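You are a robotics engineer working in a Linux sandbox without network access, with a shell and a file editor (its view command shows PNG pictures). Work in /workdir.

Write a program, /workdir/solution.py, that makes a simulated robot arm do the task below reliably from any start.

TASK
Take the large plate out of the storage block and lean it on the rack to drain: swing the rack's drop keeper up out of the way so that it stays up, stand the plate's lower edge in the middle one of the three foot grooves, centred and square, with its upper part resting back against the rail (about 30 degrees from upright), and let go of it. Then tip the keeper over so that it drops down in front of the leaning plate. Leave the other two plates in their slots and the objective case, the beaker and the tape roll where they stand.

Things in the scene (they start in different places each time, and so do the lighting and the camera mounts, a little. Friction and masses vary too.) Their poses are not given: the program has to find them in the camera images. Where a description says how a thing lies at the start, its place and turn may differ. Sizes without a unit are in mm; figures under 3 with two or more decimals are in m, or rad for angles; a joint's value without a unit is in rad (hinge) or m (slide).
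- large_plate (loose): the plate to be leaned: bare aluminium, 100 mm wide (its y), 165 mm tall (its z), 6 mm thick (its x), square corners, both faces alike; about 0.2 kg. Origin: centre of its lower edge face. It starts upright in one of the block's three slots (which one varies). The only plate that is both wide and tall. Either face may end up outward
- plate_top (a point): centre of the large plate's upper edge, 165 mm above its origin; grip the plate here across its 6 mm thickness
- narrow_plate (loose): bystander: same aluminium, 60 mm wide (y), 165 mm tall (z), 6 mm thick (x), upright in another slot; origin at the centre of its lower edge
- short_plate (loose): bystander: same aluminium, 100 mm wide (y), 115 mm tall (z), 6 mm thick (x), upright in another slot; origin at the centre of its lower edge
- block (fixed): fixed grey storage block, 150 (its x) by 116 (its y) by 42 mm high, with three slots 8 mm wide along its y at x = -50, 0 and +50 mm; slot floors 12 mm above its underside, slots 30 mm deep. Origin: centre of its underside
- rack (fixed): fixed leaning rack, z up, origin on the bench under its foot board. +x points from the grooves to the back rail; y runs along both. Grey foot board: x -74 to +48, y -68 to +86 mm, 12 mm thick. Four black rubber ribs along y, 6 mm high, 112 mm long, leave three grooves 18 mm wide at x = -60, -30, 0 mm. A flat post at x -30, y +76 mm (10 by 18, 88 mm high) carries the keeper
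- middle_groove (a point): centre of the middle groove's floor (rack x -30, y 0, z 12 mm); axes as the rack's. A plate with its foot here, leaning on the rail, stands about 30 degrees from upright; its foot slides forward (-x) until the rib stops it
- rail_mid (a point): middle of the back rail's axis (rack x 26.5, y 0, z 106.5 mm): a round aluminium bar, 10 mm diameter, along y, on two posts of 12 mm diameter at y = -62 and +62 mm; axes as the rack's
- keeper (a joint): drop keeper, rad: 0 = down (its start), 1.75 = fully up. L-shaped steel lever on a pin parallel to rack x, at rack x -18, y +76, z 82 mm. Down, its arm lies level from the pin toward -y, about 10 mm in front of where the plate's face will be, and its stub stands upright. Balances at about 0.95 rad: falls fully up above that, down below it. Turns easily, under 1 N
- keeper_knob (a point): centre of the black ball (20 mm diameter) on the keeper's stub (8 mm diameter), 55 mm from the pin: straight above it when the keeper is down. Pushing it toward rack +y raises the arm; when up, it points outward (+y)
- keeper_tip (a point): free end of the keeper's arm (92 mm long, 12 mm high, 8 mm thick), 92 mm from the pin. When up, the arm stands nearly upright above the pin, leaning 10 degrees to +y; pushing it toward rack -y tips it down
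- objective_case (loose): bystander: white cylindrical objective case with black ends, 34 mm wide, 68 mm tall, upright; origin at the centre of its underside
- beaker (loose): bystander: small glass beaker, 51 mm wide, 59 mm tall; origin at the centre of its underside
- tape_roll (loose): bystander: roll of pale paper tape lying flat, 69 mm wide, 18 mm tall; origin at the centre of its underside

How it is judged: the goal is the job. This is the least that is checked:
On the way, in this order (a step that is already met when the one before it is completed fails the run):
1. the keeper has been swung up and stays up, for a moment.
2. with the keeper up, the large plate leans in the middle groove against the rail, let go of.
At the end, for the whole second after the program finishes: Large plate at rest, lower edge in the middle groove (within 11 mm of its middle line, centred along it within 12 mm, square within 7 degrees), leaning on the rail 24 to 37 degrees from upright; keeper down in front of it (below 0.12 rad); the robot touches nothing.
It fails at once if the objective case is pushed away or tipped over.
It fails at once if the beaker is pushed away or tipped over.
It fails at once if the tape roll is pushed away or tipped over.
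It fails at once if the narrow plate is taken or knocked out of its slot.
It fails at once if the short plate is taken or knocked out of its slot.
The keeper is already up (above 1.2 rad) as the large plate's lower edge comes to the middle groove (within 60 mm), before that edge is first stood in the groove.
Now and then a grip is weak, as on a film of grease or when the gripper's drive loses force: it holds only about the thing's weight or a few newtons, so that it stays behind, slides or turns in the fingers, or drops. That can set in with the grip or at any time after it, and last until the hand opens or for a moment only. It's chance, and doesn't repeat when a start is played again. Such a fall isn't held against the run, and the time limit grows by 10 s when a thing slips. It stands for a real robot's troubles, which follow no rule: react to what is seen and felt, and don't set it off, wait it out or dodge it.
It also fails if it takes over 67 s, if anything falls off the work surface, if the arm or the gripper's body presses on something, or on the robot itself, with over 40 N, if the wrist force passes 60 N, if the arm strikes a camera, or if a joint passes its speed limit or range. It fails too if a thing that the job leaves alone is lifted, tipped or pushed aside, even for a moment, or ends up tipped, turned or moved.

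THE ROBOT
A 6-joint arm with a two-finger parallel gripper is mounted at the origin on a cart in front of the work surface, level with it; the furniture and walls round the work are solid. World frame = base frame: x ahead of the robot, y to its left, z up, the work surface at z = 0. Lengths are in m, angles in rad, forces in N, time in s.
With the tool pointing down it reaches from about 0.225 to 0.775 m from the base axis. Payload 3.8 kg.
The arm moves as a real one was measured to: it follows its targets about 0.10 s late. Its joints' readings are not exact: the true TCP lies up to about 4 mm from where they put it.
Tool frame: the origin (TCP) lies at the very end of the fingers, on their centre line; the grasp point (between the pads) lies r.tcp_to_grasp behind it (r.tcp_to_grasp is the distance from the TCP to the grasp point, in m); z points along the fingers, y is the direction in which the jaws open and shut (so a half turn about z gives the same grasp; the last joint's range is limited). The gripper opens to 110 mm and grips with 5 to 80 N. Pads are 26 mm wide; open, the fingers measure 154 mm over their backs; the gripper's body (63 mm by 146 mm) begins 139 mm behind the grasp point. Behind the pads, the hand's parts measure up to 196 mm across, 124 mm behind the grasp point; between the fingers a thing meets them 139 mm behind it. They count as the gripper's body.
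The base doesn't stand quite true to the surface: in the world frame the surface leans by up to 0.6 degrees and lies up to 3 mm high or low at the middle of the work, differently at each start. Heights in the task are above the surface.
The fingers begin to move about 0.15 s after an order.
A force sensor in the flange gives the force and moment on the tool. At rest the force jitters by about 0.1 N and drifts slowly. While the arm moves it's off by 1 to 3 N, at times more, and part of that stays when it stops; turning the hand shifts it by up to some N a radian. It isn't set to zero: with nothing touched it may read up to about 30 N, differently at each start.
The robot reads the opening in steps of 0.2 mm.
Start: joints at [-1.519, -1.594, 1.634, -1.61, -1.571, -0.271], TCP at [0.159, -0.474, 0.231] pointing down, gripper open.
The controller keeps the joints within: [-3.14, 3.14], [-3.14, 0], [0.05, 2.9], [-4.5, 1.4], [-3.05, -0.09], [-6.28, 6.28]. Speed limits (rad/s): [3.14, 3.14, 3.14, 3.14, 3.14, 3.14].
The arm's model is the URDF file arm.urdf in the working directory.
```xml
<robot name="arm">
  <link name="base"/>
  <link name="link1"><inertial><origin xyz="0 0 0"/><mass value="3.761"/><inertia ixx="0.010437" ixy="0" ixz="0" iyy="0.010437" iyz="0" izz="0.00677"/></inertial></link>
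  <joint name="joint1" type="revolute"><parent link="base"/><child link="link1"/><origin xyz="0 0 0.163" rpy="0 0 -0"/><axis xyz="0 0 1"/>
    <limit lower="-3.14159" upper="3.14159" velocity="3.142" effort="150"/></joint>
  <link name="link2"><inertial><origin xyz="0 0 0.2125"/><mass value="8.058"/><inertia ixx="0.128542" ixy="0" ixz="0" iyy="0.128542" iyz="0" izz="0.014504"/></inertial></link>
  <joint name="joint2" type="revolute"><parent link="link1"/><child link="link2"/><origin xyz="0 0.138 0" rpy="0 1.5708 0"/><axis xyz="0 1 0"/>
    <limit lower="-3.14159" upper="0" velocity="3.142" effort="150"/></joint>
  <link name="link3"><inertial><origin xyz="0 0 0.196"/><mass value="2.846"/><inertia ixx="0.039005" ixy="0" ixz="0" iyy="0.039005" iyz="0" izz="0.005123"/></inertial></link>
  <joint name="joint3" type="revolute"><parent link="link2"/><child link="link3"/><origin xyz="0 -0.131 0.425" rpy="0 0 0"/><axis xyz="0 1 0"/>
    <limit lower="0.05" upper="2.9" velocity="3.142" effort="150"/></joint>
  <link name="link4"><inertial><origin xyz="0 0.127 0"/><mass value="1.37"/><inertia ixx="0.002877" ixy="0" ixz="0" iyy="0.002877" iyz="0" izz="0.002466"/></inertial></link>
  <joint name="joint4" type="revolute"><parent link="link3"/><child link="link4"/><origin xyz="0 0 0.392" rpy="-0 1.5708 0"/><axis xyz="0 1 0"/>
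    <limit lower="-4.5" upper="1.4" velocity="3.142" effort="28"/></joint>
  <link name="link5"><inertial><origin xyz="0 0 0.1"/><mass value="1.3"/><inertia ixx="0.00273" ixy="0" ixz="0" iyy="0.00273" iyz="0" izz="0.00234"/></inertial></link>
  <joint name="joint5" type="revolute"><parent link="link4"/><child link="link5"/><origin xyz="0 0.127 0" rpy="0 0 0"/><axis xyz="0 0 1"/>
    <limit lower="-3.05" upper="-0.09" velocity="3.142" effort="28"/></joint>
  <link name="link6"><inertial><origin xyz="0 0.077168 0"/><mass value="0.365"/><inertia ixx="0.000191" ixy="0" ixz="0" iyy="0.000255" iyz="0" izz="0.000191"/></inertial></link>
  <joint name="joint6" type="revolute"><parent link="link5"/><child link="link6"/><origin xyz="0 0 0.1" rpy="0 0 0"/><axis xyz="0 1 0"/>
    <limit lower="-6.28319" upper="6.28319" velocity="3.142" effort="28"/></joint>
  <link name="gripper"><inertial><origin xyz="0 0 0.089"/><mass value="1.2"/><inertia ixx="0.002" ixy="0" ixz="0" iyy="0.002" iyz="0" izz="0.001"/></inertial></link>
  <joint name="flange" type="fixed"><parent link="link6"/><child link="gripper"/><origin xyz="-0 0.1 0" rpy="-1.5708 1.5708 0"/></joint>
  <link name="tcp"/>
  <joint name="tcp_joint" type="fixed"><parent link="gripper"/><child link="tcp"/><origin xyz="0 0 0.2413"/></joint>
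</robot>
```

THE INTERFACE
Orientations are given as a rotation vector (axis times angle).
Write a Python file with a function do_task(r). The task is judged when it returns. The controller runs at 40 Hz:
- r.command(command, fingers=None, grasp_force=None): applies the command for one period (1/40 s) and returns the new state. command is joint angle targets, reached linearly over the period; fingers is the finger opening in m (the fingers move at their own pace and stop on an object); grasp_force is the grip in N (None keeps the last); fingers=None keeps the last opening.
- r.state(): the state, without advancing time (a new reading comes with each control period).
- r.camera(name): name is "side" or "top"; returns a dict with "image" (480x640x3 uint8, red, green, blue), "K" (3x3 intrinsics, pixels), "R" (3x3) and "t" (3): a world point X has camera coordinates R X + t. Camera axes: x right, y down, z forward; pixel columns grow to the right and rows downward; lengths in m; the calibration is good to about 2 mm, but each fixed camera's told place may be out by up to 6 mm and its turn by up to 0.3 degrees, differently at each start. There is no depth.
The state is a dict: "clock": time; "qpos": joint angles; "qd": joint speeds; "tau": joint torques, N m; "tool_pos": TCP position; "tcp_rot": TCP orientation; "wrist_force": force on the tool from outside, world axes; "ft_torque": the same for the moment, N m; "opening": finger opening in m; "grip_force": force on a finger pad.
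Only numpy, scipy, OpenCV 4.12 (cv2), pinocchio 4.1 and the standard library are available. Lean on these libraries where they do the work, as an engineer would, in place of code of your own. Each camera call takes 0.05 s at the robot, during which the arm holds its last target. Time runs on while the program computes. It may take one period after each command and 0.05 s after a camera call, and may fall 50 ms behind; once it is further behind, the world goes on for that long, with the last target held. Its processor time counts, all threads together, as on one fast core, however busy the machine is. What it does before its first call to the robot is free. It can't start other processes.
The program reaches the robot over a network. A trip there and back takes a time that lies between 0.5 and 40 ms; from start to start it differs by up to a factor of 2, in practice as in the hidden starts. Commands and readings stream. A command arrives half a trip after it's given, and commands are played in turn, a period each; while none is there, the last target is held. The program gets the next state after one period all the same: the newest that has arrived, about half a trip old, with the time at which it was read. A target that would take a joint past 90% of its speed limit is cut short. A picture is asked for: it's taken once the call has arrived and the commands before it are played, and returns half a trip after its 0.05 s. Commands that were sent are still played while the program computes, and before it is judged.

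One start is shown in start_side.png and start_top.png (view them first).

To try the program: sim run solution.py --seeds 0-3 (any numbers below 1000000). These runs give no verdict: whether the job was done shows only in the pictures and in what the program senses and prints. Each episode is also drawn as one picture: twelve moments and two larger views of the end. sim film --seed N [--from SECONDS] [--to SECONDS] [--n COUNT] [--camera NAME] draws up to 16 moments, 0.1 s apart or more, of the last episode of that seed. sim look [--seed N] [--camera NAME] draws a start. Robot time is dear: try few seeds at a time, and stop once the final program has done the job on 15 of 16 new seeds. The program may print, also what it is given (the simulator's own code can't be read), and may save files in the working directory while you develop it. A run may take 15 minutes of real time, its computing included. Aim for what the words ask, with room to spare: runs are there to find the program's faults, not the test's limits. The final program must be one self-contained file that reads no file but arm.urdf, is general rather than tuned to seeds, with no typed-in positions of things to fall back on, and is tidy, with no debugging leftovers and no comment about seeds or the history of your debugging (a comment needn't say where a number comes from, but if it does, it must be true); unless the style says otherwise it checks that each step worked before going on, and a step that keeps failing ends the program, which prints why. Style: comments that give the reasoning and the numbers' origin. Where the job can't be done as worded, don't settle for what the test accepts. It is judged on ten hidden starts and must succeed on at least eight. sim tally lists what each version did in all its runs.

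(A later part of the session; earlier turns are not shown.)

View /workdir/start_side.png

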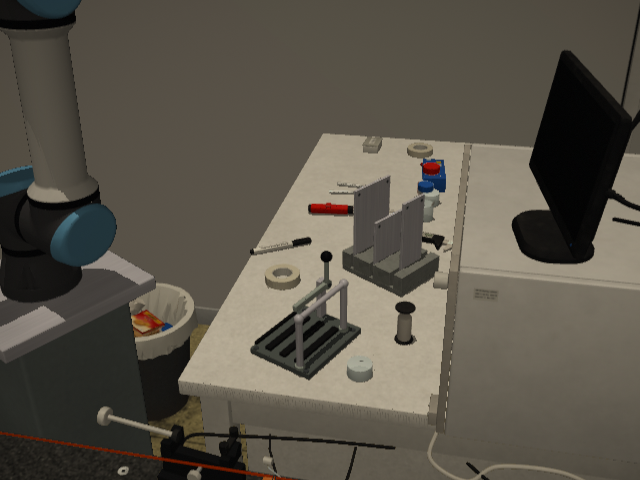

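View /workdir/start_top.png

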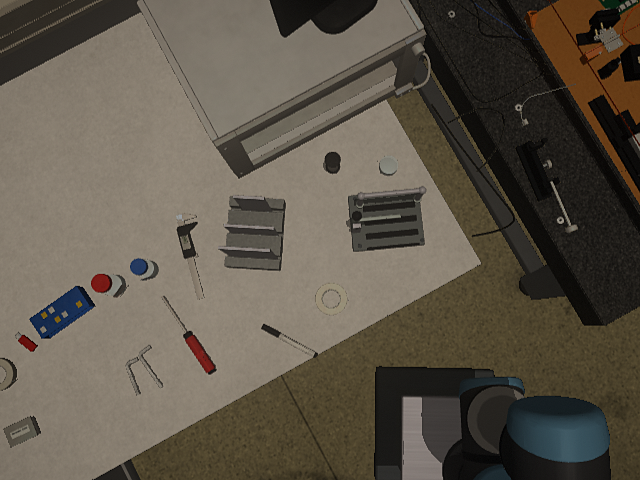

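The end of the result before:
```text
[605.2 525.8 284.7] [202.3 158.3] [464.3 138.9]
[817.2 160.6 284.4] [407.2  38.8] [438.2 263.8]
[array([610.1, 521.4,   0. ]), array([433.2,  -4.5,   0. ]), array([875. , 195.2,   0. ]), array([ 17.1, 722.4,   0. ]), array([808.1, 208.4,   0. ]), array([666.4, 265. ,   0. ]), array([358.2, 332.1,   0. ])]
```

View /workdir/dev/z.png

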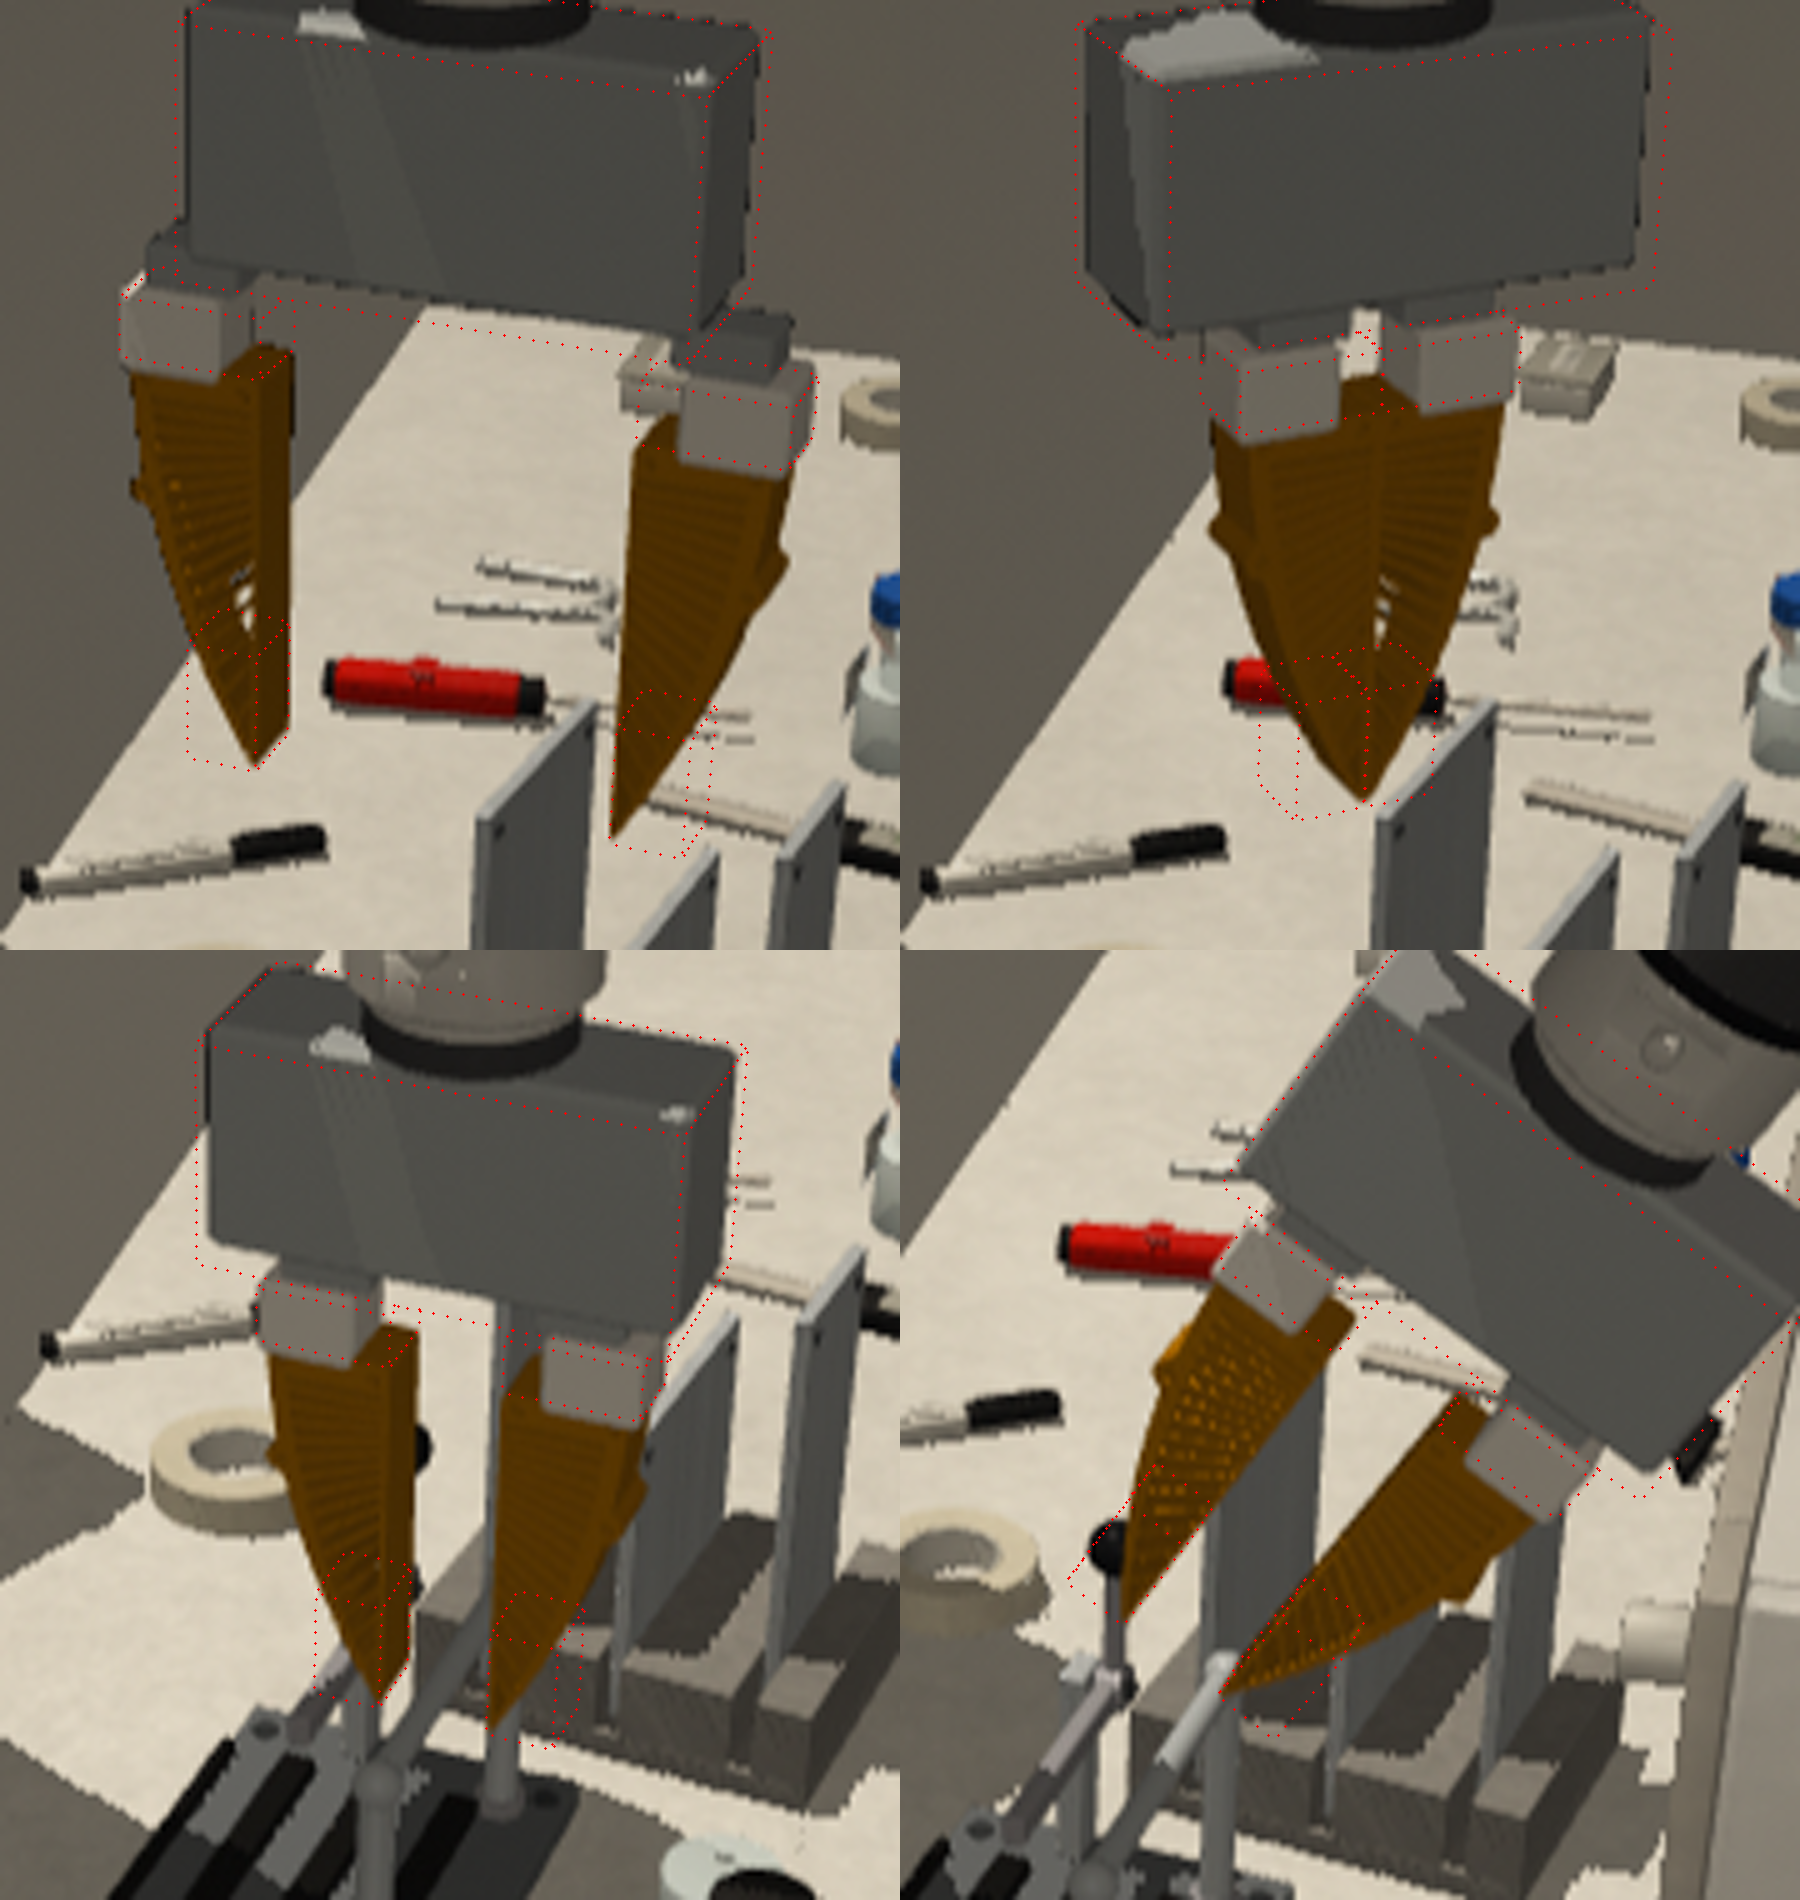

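```bash
cd /workdir; cat > solution.py <<'E'
"""Lean the large plate on the drying rack, behind the drop keeper."""
import itertools

import cv2
import numpy as np
import pinocchio as pin
from numpy.linalg import inv, norm
from scipy.ndimage import convolve1d

cv2.setNumThreads(1)
MM = 1e-3
DT = 1 / 40


class Failed(Exception):
    """A step cannot be done; the message says why."""


# ---------------------------------------------------------------- geometry
def pose(position=(0, 0, 0), rotvec=(0, 0, 0)):
    T = np.eye(4)
    T[:3, :3] = pin.exp3(np.array(rotvec, float))
    T[:3, 3] = position
    return T


def shift(x=0.0, y=0.0, z=0.0):
    """Translation, in mm like the task's drawings."""
    return pose(np.array([x, y, z]) * MM)


def turn(x=0.0, y=0.0, z=0.0):
    return pose(rotvec=(x, y, z))


def apply(T, points):
    return points @ T[:3, :3].T + T[:3, 3]


def solid(kind, xs, ys, zs):
    """A "box", "rod" or "ball" from its extents in mm: (kind, centre, half sizes)."""
    low, high = np.array([xs, ys, zs], float).T * MM
    return kind, (low + high) / 2, np.abs(high - low) / 2


def plate_model(width, height):
    return [solid("box", (-3, 3), (-width / 2, width / 2), (0, height))]


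RACK = ([solid("box", (-74, 48), (-68, 86), (0, 12)),
         solid("box", (-35, -25), (67, 85), (12, 88)),
         solid("rod", (21.5, 31.5), (-56, 56), (101.5, 111.5))]
        + [solid("rod", (20.5, 32.5), (y - 6, y + 6), (14, 100)) for y in (-62, 62)]
        + [solid("box", xs, (-56, 56), (12, 18))
           for xs in ((-73, -69), (-51, -39), (-21, -9), (9, 21))])
KEEPER = [solid("box", (-4, 4), (-92, 0), (-6, 6)),
          solid("rod", (-4, 4), (-4, 4), (8, 46)),
          solid("ball", (-10, 10), (-10, 10), (45, 65))]
BLOCK = [solid("box", xs, (-58, 58), (0, 42))
         for xs in ((-75, -54), (-46, -4), (4, 46), (54, 75))]
LARGE, NARROW, SHORT = plate_model(100, 165), plate_model(60, 165), plate_model(100, 115)
KEEPER_UP = 1.75
FINGER = np.array([(0, 1), (40, 20), (85, 35), (125, 41)]) * MM
DOWN = np.array([[0, 1, 0, 0], [1, 0, 0, 0], [0, 0, -1, 0], [0, 0, 0, 1.0]])


def keeper_pose(rack, angle):
    return rack @ shift(-18, 76, 82) @ turn(x=-angle)


def hand_model(opening):
    half = opening / MM / 2
    parts = [solid("box", (-31.5, 31.5), (-73, 73), (-230, -158))]
    for side in (-1, 1):
        for zs, thick in (((-20, 0), 10), ((-45, -20), 22), ((-158, -45), 43)):
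            parts.append(solid("box", (-13, 13), (side * half, side * (half + thick)), zs))
    return parts


# ------------------------------------------------------------------ vision
class View:
    """One picture, with its camera's pose and the picture's edge gradients."""

    def __init__(self, shot, correction=np.eye(4)):
        self.K, self.rgb = shot["K"], shot["image"]
        told = np.eye(4)
        told[:3, :3], told[:3, 3] = shot["R"], shot["t"]
        self.T = correction @ told
        self.grey = np.log(cv2.cvtColor(self.rgb, cv2.COLOR_RGB2GRAY).astype(np.float32) + 25)
        self.gx, self.gy = gradients(self.grey)

    @property
    def eye(self):
        return inv(self.T)[:3, 3]

    def project(self, points):
        c = apply(self.T, points) @ self.K.T
        return c[..., :2] / c[..., 2:]

    def plan(self, frame):
        """The picture redrawn on the xy plane of a frame, centred on its origin."""
        corner = -PLAN_SIZE * PLAN_STEP / 2
        grid = np.array([[PLAN_STEP, 0, corner], [0, PLAN_STEP, corner], [0, 0, 1]])
        return cv2.warpPerspective(
            self.grey, self.K @ (self.T @ frame)[:3, [0, 1, 3]] @ grid, (PLAN_SIZE, PLAN_SIZE),
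            flags=cv2.INTER_LINEAR | cv2.WARP_INVERSE_MAP, borderMode=cv2.BORDER_REPLICATE)

    def contrast(self, pixels, normals):
        """Strength of edges with the given normals, at a 2-D array of pixels."""
        at = pixels.astype(np.float32)
        gx, gy = (cv2.remap(g, at, None, cv2.INTER_LINEAR) for g in (self.gx, self.gy))
        across = np.abs(gx * normals[..., 0] + gy * normals[..., 1])
        along = np.abs(gx * normals[..., 1] - gy * normals[..., 0])
        return np.maximum(across - along, 0)


PLAN_SIZE, PLAN_STEP = 340, 2 * MM
WORK_CENTRE = np.array([0.5, 0.25, 0.0])


def gradients(image):
    return [cv2.Sobel(image, cv2.CV_32F, *d, scale=1 / 8) for d in ((1, 0), (0, 1))]


def evidence(contrast):
    """Contrast squashed to 0..1, so that a few very strong edges cannot outvote the rest."""
    return contrast / (contrast + 0.04)


def outline(model, eye, spacing=4 * MM):
    """Points and tangents along the model's edges that face the eye."""
    points, tangents = [], []

    def line(middle, axis, half):
        n = max(1, int(2 * half / spacing))
        direction = np.eye(3)[axis]
        points.append(middle + np.outer((np.arange(n) + 0.5) / n * 2 - 1, direction * half))
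        tangents.append(np.tile(direction, (n, 1)))

    for kind, centre, half in model:
        sight = eye - centre
        if kind == "box":
            for k, si, sj in itertools.product(range(3), (-1, 1), (-1, 1)):
                i, j = (k + 1) % 3, (k + 2) % 3
                if si * sight[i] > half[i] or sj * sight[j] > half[j]:
                    middle = centre.copy()
                    middle[[i, j]] += si * half[i], sj * half[j]
                    line(middle, k, half[k])
        elif kind == "rod":
            k = half.argmax()
            side = np.cross(np.eye(3)[k], sight)
            for sign in (-1, 1):
                line(centre + sign * side * half.min() / norm(side), k, half[k])
        else:
            u, v = np.linalg.svd(sight[None])[2][1:]
            a = np.linspace(0, 2 * np.pi, 20, endpoint=False)[:, None]
            points.append(centre + half[0] * (np.cos(a) * u + np.sin(a) * v))
            tangents.append(np.cos(a) * v - np.sin(a) * u)
    return np.vstack(points), np.vstack(tangents)


def hidden(points, eye, bodies):
    """Which points the bodies hide from the eye (ray against box, by slabs)."""
    out = np.zeros(len(points), bool)
    for model, T in bodies:
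        back = inv(T)
        start = apply(back, points)
        ray = apply(back, eye) - start + 1e-12
        for kind, centre, half in model:
            # Shrunk, so that a solid does not hide its own outline.
            core = half - 0.3 * MM if kind == "box" else np.where(half > half.min(), half, 0.55 * half)
            a, b = (centre - core - start) / ray, (centre + core - start) / ray
            near, far = np.minimum(a, b).max(1), np.maximum(a, b).min(1)
            out |= (near < far) & (far > 0)
    return out


def visible_edges(view, bodies, screens=()):
    """For each body (model, pose), its visible edge points and tangents in its own frame."""
    eye, edges = view.eye, []
    for model, T in bodies:
        points, tangents = outline(model, apply(inv(T), eye))
        keep = ~hidden(apply(T, points), eye, [*bodies, *screens])
        edges.append((points[keep], tangents[keep]))
    return edges


def edge_pixels(view, edges, bodies):
    """Where those edge points fall in the picture, and the edges' normals there."""
    points = np.vstack([apply(T, p) for (p, _), (_, T) in zip(edges, bodies)])
    tangents = np.vstack([t @ T[:3, :3].T for (_, t), (_, T) in zip(edges, bodies)])
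    pixels = view.project(points)
    d = view.project(points + tangents * MM) - pixels
    d /= norm(d, axis=1, keepdims=True) + 1e-9
    return pixels, d[:, ::-1] * (-1, 1)


def profiles(view, pixels, normals, offsets):
    """Edge contrast at the given pixel offsets across each edge point."""
    if not len(pixels):
        return np.zeros((0, len(offsets)))
    normals = normals[:, None]
    return view.contrast(pixels[:, None] + offsets[:, None] * normals, normals)


def support(views, bodies, screens=()):
    """The pictures' evidence, 0..1, for each visible edge point of the bodies."""
    found = [profiles(v, *edge_pixels(v, visible_edges(v, bodies, screens), bodies),
                      np.array([-0.7, 0, 0.7])).max(1) for v in views]
    return evidence(np.concatenate(found))


def fit(build, x, spread, reaches, screens=(), prior=None):
    """Gauss-Newton fit of model edges to picture edges.

    build(x) gives (views, bodies). spread is each parameter's standard deviation about
    prior (0 holds it fixed); reaches lists how many pixels each round looks across an edge.
    """
    x, spread = np.array(x, float), np.array(spread, float)
    prior = x.copy() if prior is None else prior
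    free = np.flatnonzero(spread)
    views, bodies = build(x)
    edges = [visible_edges(v, bodies, screens) for v in views]

    def drawn(x):
        views, bodies = build(x)
        return [edge_pixels(v, e, bodies) for v, e in zip(views, edges)]

    pixels, normals = map(np.vstack, zip(*drawn(x)))
    J = np.array([((np.vstack([p for p, _ in drawn(x + step / 100)]) - pixels) * normals).sum(1)
                  for step in np.diag(spread)[free]]).T * 100
    for reach in reaches:
        offsets = np.arange(-reach - 0.5, reach + 0.51, 0.25)
        c = np.vstack([profiles(v, *d, offsets) for v, d in zip(views, drawn(x))])
        peaks = (c[:, 1:-1] >= c[:, :-2]) & (c[:, 1:-1] > c[:, 2:])
        score = peaks * evidence(c[:, 1:-1]) * np.exp(-(offsets[1:-1] / reach) ** 2)
        miss = offsets[1:-1][score.argmax(1)]
        # Cauchy weights; halved because neighbouring points share their errors.
        weight = np.sqrt(score.max(1) / (1 + (2 * miss / reach) ** 2)) / 2
        A = np.vstack([J * weight[:, None], np.eye(len(free))])
        b = np.r_[miss * weight, (prior - x)[free] / spread[free]]
        x[free] += np.linalg.lstsq(A, b, rcond=None)[0] * spread[free]
    return x


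def plan_point(frame, pixel):
    return frame @ pose([*((np.array(pixel) - PLAN_SIZE / 2) * PLAN_STEP), 0])


def find_rack(top):
    """Rough rack pose: correlate the plan view with black ribs on a grey board on a pale bench."""
    x, y = np.meshgrid(np.arange(-80, 55, 2), np.arange(-74, 93, 2))
    template = np.full(x.shape, 2, np.float32)
    template[(x > -74) & (x < 48) & (y > -68) & (y < 86)] = 1.2
    for _, centre, half in RACK[-4:]:
        template[(np.abs(x * MM - centre[0]) <= half[0] + 1e-6) & (np.abs(y) < 56)] = 0
    found = []
    for yaw in np.radians(np.arange(-90, 90, 3)):
        frame = pose(WORK_CENTRE, (0, 0, yaw))
        match = cv2.matchTemplate(top.plan(frame @ shift(z=16)), template, cv2.TM_CCOEFF_NORMED)
        _, score, _, pixel = cv2.minMaxLoc(match)
        found.append((score, plan_point(frame, pixel) @ shift(80, 74)))
    score, rack = max(found, key=lambda f: f[0])
    if score < 0.5:
        raise Failed("the rack is not to be seen")
    return rack


def find_blocks(top, rack):
    """Up to three rough block poses: dark rectangles of its size, away from the rack."""
    def side(across, along, length):
        edge = evidence(np.maximum(across - np.abs(along), 0))
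        return cv2.blur(cv2.dilate(edge, np.ones((3, 3))), length)

    found = []
    for yaw in np.radians(np.arange(-90, 90, 2)):
        frame = pose(WORK_CENTRE, (0, 0, yaw))
        gx, gy = gradients(top.plan(frame @ shift(z=42)))
        # The block's top is 75 by 58 plan pixels.
        score = sum(np.roll(side(s * gx, gy, (1, 58)), -s * 38, 1)
                    + np.roll(side(s * gy, gx, (75, 1)), -s * 29, 0) for s in (-1, 1)) / 4
        board = (inv(frame) @ rack @ shift(-13, 9))[:2, 3] / PLAN_STEP + PLAN_SIZE / 2
        cv2.circle(score, board.astype(int).tolist(), 55, 0, -1)
        _, best, _, pixel = cv2.minMaxLoc(score)
        found.append((best, plan_point(frame, pixel)))
    found.sort(key=lambda f: -f[0])
    blocks = []
    for score, T in found:
        if score > found[0][0] - 0.15 and all(
                norm(T[:3, 3] - B[:3, 3]) > 8 * MM or norm(T[:3, 0] - B[:3, 0]) > 0.1 for B in blocks):
            blocks.append(T)
    return blocks[:3]


class Scene:
    """Rack, block and plates, and corrections that make the two cameras agree about them."""

    def __init__(self, shots):
        views = [View(s) for s in shots]
        told = [v.T for v in views]
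        rough_rack = find_rack(views[0])
        # Parameters: 6 for each camera, the bench's height and lean, x, y and yaw of rack
        # and block, and each plate's place along its slot. The spreads of cameras and bench
        # are about half the task's limits.
        spread = np.array(([3 * MM] * 3 + [0.0025] * 3) * 2 + [2 * MM, 0.005, 0.005]
                          + [0.02, 0.02, 0.1] * 2 + [4 * MM] * 3)
        index = np.arange(len(spread))
        zero = np.zeros(len(spread))

        def build(x, rough_block=None, slots=None):
            self.corrections = [pose(x[i:i + 3], x[i + 3:i + 6]) for i in (0, 6)]
            for view, correction, T in zip(views, self.corrections, told):
                view.T = correction @ T
            bench = pose(WORK_CENTRE + [0, 0, x[12]], (x[13], x[14], 0)) @ pose(-WORK_CENTRE)
            rack = bench @ rough_rack @ pose((x[15], x[16], 0), (0, 0, x[17]))
            bodies = [(RACK, rack), (KEEPER, keeper_pose(rack, 0))]
            if slots:
                block = bench @ rough_block @ pose((x[18], x[19], 0), (0, 0, x[20]))
                bodies.append((BLOCK, block))
                for model, slot, y in zip((LARGE, NARROW, SHORT), slots, x[21:]):
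                    bodies.append((model, block @ shift(slot, y / MM, 12)))
            return views, bodies

        # The rack from above; then swing the side camera on to it; then both together.
        x = fit(lambda x: (views[:1], build(x)[1]), zero,
                spread * (index >= 15) * (index < 18), (3, 2, 2, 1.5))
        rack_bodies = build(x)[1]
        side = views[1]
        pixels, normals = edge_pixels(side, visible_edges(side, rack_bodies), rack_bodies)
        moves = np.mgrid[-20:21, -20:21].reshape(2, -1).T
        du, dv = moves[evidence(side.contrast(pixels + moves[:, None], normals)).sum(1).argmax()]
        x[9:11] = np.array([-dv, du]) / side.K[0, 0]
        x = fit(build, x, spread * (index < 18), (3, 2, 2, 1.5), prior=zero)
        rack_bodies = build(x)[1]

        def trial(block, slots, start):
            def stored(x):
                return views, build(x, block, slots)[1][2:]
            y = fit(stored, start, spread * (index >= 18), (3, 3, 2, 1.5), rack_bodies, zero)
            return (support(*stored(y), rack_bodies) - 0.35).sum(), block, slots, y

        # Every order of the plates is tried. The best is fitted again from starts to either
        # side, because the close parallel edges of plates and slots can trap a fit.
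        trials = [trial(block, slots, x) for block in find_blocks(views[0], rough_rack)
                  for slots in itertools.permutations((-50, 0, 50))]
        _, block, slots, x = max(trials, key=lambda t: t[0])
        trials += [trial(block, slots, x + (index == i) * step * MM)
                   for i in (18, 19) for step in (-4, 4)]
        _, block, slots, x = max(trials, key=lambda t: t[0])
        x = fit(lambda x: build(x, block, slots), x, spread, (2, 1.5, 1.5, 1), prior=zero)
        bodies = build(x, block, slots)[1]
        if support(views, bodies[2:], bodies[:2]).mean() < 0.4:
            raise Failed("the block and its plates are not to be seen")
        self.rack, _, self.block, self.plate, narrow, short = (T for _, T in bodies)
        self.fixed = [(RACK, self.rack), (BLOCK, self.block), (NARROW, narrow), (SHORT, short)]
        self.x = x


def finger_error(views, tool, opening):
    """Where the cameras see the orange finger tips, less where the joints put them."""
    zoom, reach = 4, 14
    A, b = [], []
    for view in views:
        fingers = [view.project(apply(tool, np.array(
            [(x, side * (opening / 2 + y), -back) for back, thick in FINGER
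             for x in (-13 * MM, 13 * MM) for y in (0, thick)]))) for side in (-1, 1)]
        tips = np.vstack([f[:8] for f in fingers])
        low, high = np.floor(tips.min(0) - 5).astype(int), np.ceil(tips.max(0) + 5).astype(int)
        template = np.zeros((high - low)[::-1] * zoom, np.uint8)
        for f in fingers:
            hull = cv2.convexHull(np.round(((f - low + 0.5) * zoom - 0.5) * 16).astype(np.int32))
            cv2.fillConvexPoly(template, hull, 1, shift=4)
        window = cv2.getRectSubPix(view.rgb, (high - low + 2 * reach).tolist(),
                                   ((low + high - 1) / 2).tolist())
        red, green, blue = cv2.split(cv2.resize(window, None, fx=zoom, fy=zoom).astype(np.float32))
        orange = np.clip((np.minimum(red, 1.7 * green) - blue) / (red + 10) * 5 - 1.7, 0, 1)
        match = cv2.matchTemplate(orange, template.astype(np.float32), cv2.TM_CCOEFF_NORMED)
        _, score, _, pixel = cv2.minMaxLoc(match)
        print("finger match", score, np.array(pixel) / zoom - reach)
        if score > 0.6:
            tip = tool[:3, 3]
            A.append((view.project(tip + np.eye(3) * MM) - view.project(tip)).T)
            b.append(np.array(pixel) / zoom - reach)
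    if len(A) < 2:
        return None
    return np.linalg.lstsq(np.vstack(A), np.concatenate(b), rcond=None)[0] * MM


# --------------------------------------------------------------------- arm
MODEL = pin.buildModelFromUrdf("arm.urdf")
DATA = MODEL.createData()
TCP = MODEL.getFrameId("tcp")


class Arm:
    def __init__(self, robot):
        self.r = robot
        self.state = robot.state()
        self.q = np.array(self.state["qpos"])
        self.error = np.zeros(3)
        self.log = []

    def fk(self, q):
        pin.framesForwardKinematics(MODEL, DATA, np.asarray(q, float))
        return pose(self.error) @ DATA.oMf[TCP].homogeneous

    def ik(self, T, q):
        q = q.copy()
        for _ in range(60):
            e = pin.log6(pin.SE3(inv(self.fk(q)) @ T)).vector
            if np.abs(e).max() < 1e-6:
                return q
            step = np.linalg.lstsq(pin.computeFrameJacobian(MODEL, DATA, q, TCP), e, rcond=1e-4)[0]
            q += step * min(1, 0.3 / np.abs(step).max())
        raise Failed("a pose is out of the arm's reach")

    @property
    def tool(self):
        return self.fk(self.state["qpos"])

    @property
    def target(self):
        return self.fk(self.q)

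    def bodies(self):
        """The hand, and generous boxes round the arm's links."""
        bodies = [(hand_model(self.state["opening"]), self.tool)]
        links = {3: [solid("box", (-60, 60), (-60, 60), (-60, 450))],
                 4: [solid("box", (-55, 55), (-50, 180), (-75, 75))],
                 5: [solid("box", (-55, 55), (-75, 110), (0, 160))]}
        return bodies + [(m, DATA.oMi[j].homogeneous.copy()) for j, m in links.items()]

    def step(self, q=None, **grip):
        if q is not None:
            self.q = q
        self.state = self.r.command(self.q, **grip)
        self.log.append(self.state)

    def wait(self, seconds, **grip):
        """Hold still; returns the mean wrist force."""
        forces = []
        for _ in range(round(seconds / DT)):
            self.step(**grip)
            forces.append(self.state["wrist_force"])
        return np.mean(forces, 0)

    def swing(self, T, **grip):
        """A long move in joint space."""
        seed = self.q.copy()
        seed[0] = np.arctan2(T[1, 3], T[0, 3]) - 0.25
        seed[5] += seed[0] - self.q[0]
        goal = self.ik(T, seed)
        for q in smooth([self.q, goal], [np.abs(goal - self.q).max() / 1.4], 0.7):
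            self.step(q, **grip)

    def move(self, *poses, speed=0.25, ramp=0.35, limit=20, stop=None, **grip):
        """Straight lines through the poses, corners rounded."""
        start = self.target
        points = [np.r_[T[:3, 3], pin.log3(start[:3, :3].T @ T[:3, :3])] for T in (start, *poses)]
        times = [max(norm(d[:3]), 0.25 * norm(d[3:]), 1e-4) / speed for d in np.diff(points, axis=0)]
        rest = np.array(self.state["wrist_force"])
        for p in smooth(points, times, ramp):
            T = start @ pose(rotvec=p[3:])
            T[:3, 3] = p[:3]
            self.step(self.ik(T, self.q), **grip)
            if norm(self.state["wrist_force"] - rest) > limit or (stop and stop()):
                return False
        return True

    def touch(self, direction, distance, force=3.0, speed=0.012):
        """Creep until something pushes back; True if it did."""
        self.wait(0.15)
        rest = self.wait(0.1)
        return not self.move(pose(direction * distance) @ self.target, speed=speed, ramp=0.1,
                             stop=lambda: (rest - self.state["wrist_force"]) @ direction > force)


def smooth(points, times, ramp):
    """One sample a period along a polyline, filtered so that speed changes take `ramp` s."""
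    knots = np.r_[0, np.cumsum(times)]
    half = max(1, round(ramp / DT / 2))
    t = np.arange(-half + 1, knots[-1] / DT + half + 1) * DT
    path = np.array([np.interp(t, knots, column) for column in np.transpose(points)]).T
    window = np.hanning(2 * half + 3)[1:-1]
    return convolve1d(path, window / window.sum(), axis=0, mode="nearest")


# -------------------------------------------------------------------- task
CLEAR = 200
DEPTH = 34
TILT = np.radians(23)


class Job:
    def __init__(self, robot):
        self.r = robot
        self.arm = Arm(robot)
        self.shots = [[robot.camera(name) for name in ("top", "side")]]
        self.scene = Scene(self.shots[0])
        self.rack = self.scene.rack
        self.keeper = 0.0
        self.rec = []

    def look(self):
        self.arm.wait(0.2)
        shots = [self.r.camera(name) for name in ("top", "side")]
        self.rec.append((shots, self.arm.state))
        return [View(s, c) for s, c in zip(shots, self.scene.corrections)]

    def at(self, x, y, z, tilt=0.0):
        return self.rack @ shift(x, y, z) @ turn(y=tilt) @ DOWN

    def say(self, *a):
        print(f"{self.arm.state['clock']:.1f}", *a)

    def calibrate(self):
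        self.arm.swing(self.at(0, 30, 225, TILT), fingers=0.03)
        self.arm.wait(0.1)
        views = self.look()
        error = finger_error(views, self.arm.tool, self.arm.state["opening"])
        if error is None:
            raise Failed("the fingers are not to be seen")
        self.arm.error = error
        self.say("hand error", error / MM)

    def keeper_angle(self, views, screens=()):
        screens = [*self.scene.fixed, *self.arm.bodies(), *screens]
        angles = np.linspace(0, KEEPER_UP, 15)
        scores = [(support(views, [(KEEPER, keeper_pose(self.rack, a))], screens) - 0.3).sum()
                  for a in angles]
        self.say("keeper", np.round(scores))
        return angles[np.argmax(scores)]

    def raise_keeper(self):
        arm = self.arm
        arm.move(self.at(-18, 45, 170), self.at(-18, 45, 127), fingers=0.004)
        arm.move(self.at(-18, 98, 104), speed=0.08, ramp=0.2)
        arm.wait(0.2)
        arm.move(self.at(-18, 98, CLEAR))

    def lower_keeper(self):
        arm = self.arm
        arm.move(self.at(-18, 118, CLEAR), fingers=0.004)
        arm.move(self.at(-18, 118, 155), speed=0.15)
        arm.move(self.at(-18, 70, 150), self.at(-18, 28, 146), speed=0.1)
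        arm.move(self.at(-18, 28, CLEAR))

    def measure(self, views, guess, spread):
        screens = [*self.scene.fixed, *self.arm.bodies(), (KEEPER, keeper_pose(self.rack, self.keeper))]
        def build(x):
            return views, [(LARGE, guess @ pose(x[:3], x[3:]))]
        x = fit(build, np.zeros(6), spread, (4, 3, 2, 1.5, 1.5), screens)
        s = support(*build(x), screens)
        self.say("plate", x[:3] / MM, np.degrees(x[3:]), s.mean(), len(s))
        return build(x)[1][0][1]

    def run(self):
        arm = self.arm
        self.calibrate()
        self.raise_keeper()
        self.keeper = KEEPER_UP
        grip = shift(z=165 - DEPTH) @ DOWN
        plate = self.scene.plate
        arm.move(plate @ grip @ shift(z=-DEPTH - 20), fingers=0.026)
        self.keeper_angle(self.look(), [(LARGE, plate)])
        arm.move(plate @ grip, speed=0.12)
        f = arm.wait(0.1)
        arm.wait(0.6, fingers=0.0, grasp_force=50)
        self.say("gripped", arm.state["opening"], arm.state["grip_force"], arm.state["wrist_force"] - f)
        arm.move(plate @ shift(z=40) @ grip, speed=0.15)
        self.measure(self.look(), arm.tool @ inv(grip), [2 * MM, 5 * MM, 5 * MM, 0.05, 0.005, 0.005])
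        foot = self.rack @ shift(-32, 0, 12)
        arm.move(plate @ shift(z=188) @ grip, foot @ shift(z=188) @ grip, foot @ shift(z=14) @ turn(y=0.2) @ grip, speed=0.3)
        self.measure(self.look(), arm.tool @ inv(grip), [2 * MM, 5 * MM, 5 * MM, 0.05, 0.005, 0.005])
        arm.move(foot @ shift(z=5) @ turn(y=TILT) @ grip, speed=0.12)
        hit = arm.touch(-self.rack[:3, 2], 12 * MM, 2.5)
        self.say("touch", hit, (inv(self.rack) @ arm.tool @ inv(grip))[:3, 3] / MM, arm.state["opening"], arm.state["grip_force"])
        for opening in np.linspace(0.006, 0.06, 30):
            arm.step(fingers=opening)
        arm.wait(0.2)
        arm.move(self.at(42, 0, CLEAR - 10, 0.25))
        arm.move(self.at(0, 100, CLEAR + 10, 0.25))
        lean = self.measure(self.look(), self.rack @ shift(-34, 0, 13.5) @ turn(y=0.5), [3 * MM, 5 * MM, 1 * MM, 0.005, 0.03, 0.03])
        self.lower_keeper()
        self.keeper_angle(self.look(), [(LARGE, lean)])


def do_task(r):
    import pickle, os
    np.set_printoptions(precision=1, suppress=True, linewidth=200)
    job = Job(r)
    try:
        job.run()
    finally:
        pickle.dump((job.shots, job.rec, job.arm.log, job.arm.error), open("dev/last.pkl", "wb"))
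E
sim run solution.py --seeds 14
```

```text
seed 14: ran (20.92 s, 1.13 s of it while the program computed)
  peaks (forces smoothed over 0.04 s; joint_speed as a share of its limit): {'wrist_N': 7.55, 'joint_speed': 0.57}
  printed:
    finger match 0.6473613977432251 [-0.5  1.8]
    finger match 0.9635867476463318 [-1.  1.]
    3.5 hand error [-2.6  0.7 -3.1]
    7.3 keeper [11.  6. -3. -3. -1. -4. -9. -2.  7. 13. 19. 27. 29. 38. 53.]
    8.9 gripped 0.00394 49.98910785249663 [-2.1 -1.2  1.8]
    9.7 plate [ 1.   1.9 -1. ] [-0.1  0.   0. ] 0.7223783462665357 156
    12.0 plate [ 1.2 -1.5 -0.4] [-0.3 -0.   0. ] 0.7579935066482243 246
    13.5 touch True [-32.    0.   14.3] 0.00394 49.9976827919636
    16.1 plate [-2.1 -1.9 -0.2] [ 0.   1.  -0.2] 0.7740538384246689 232
    19.5 keeper [59. 40. 28.  6. -2. -3. -7.  1. 14. 23. 18. 22. 19. 19. 13.]
seed 14 drawn, picture: /workdir/pics/film_20_14.png
1 run
```

View /workdir/pics/film_20_14.png

```bash
cd /workdir; cat > dev/t4.py <<'E'
import sys,pickle; sys.path.insert(0,'.')
from solution import *
shots,rec,log,err=pickle.load(open(sys.argv[1] if sys.argv[1:] else 'dev/last.pkl','rb'))[:4]
a=[np.vstack([s[0]['image'][60:300,220:480],s[1]['image'][130:400,220:480]])[:,:,::-1] for s,_ in rec]
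while len(a)%3: a.append(a[0]*0)
cv2.imwrite('dev/z.png',cv2.resize(np.vstack([np.hstack(a[i:i+3]) for i in range(0,len(a),3)]),None,fx=2,fy=2,interpolation=cv2.INTER_CUBIC))
E
python3 dev/t4.py
```

View /workdir/dev/z.png

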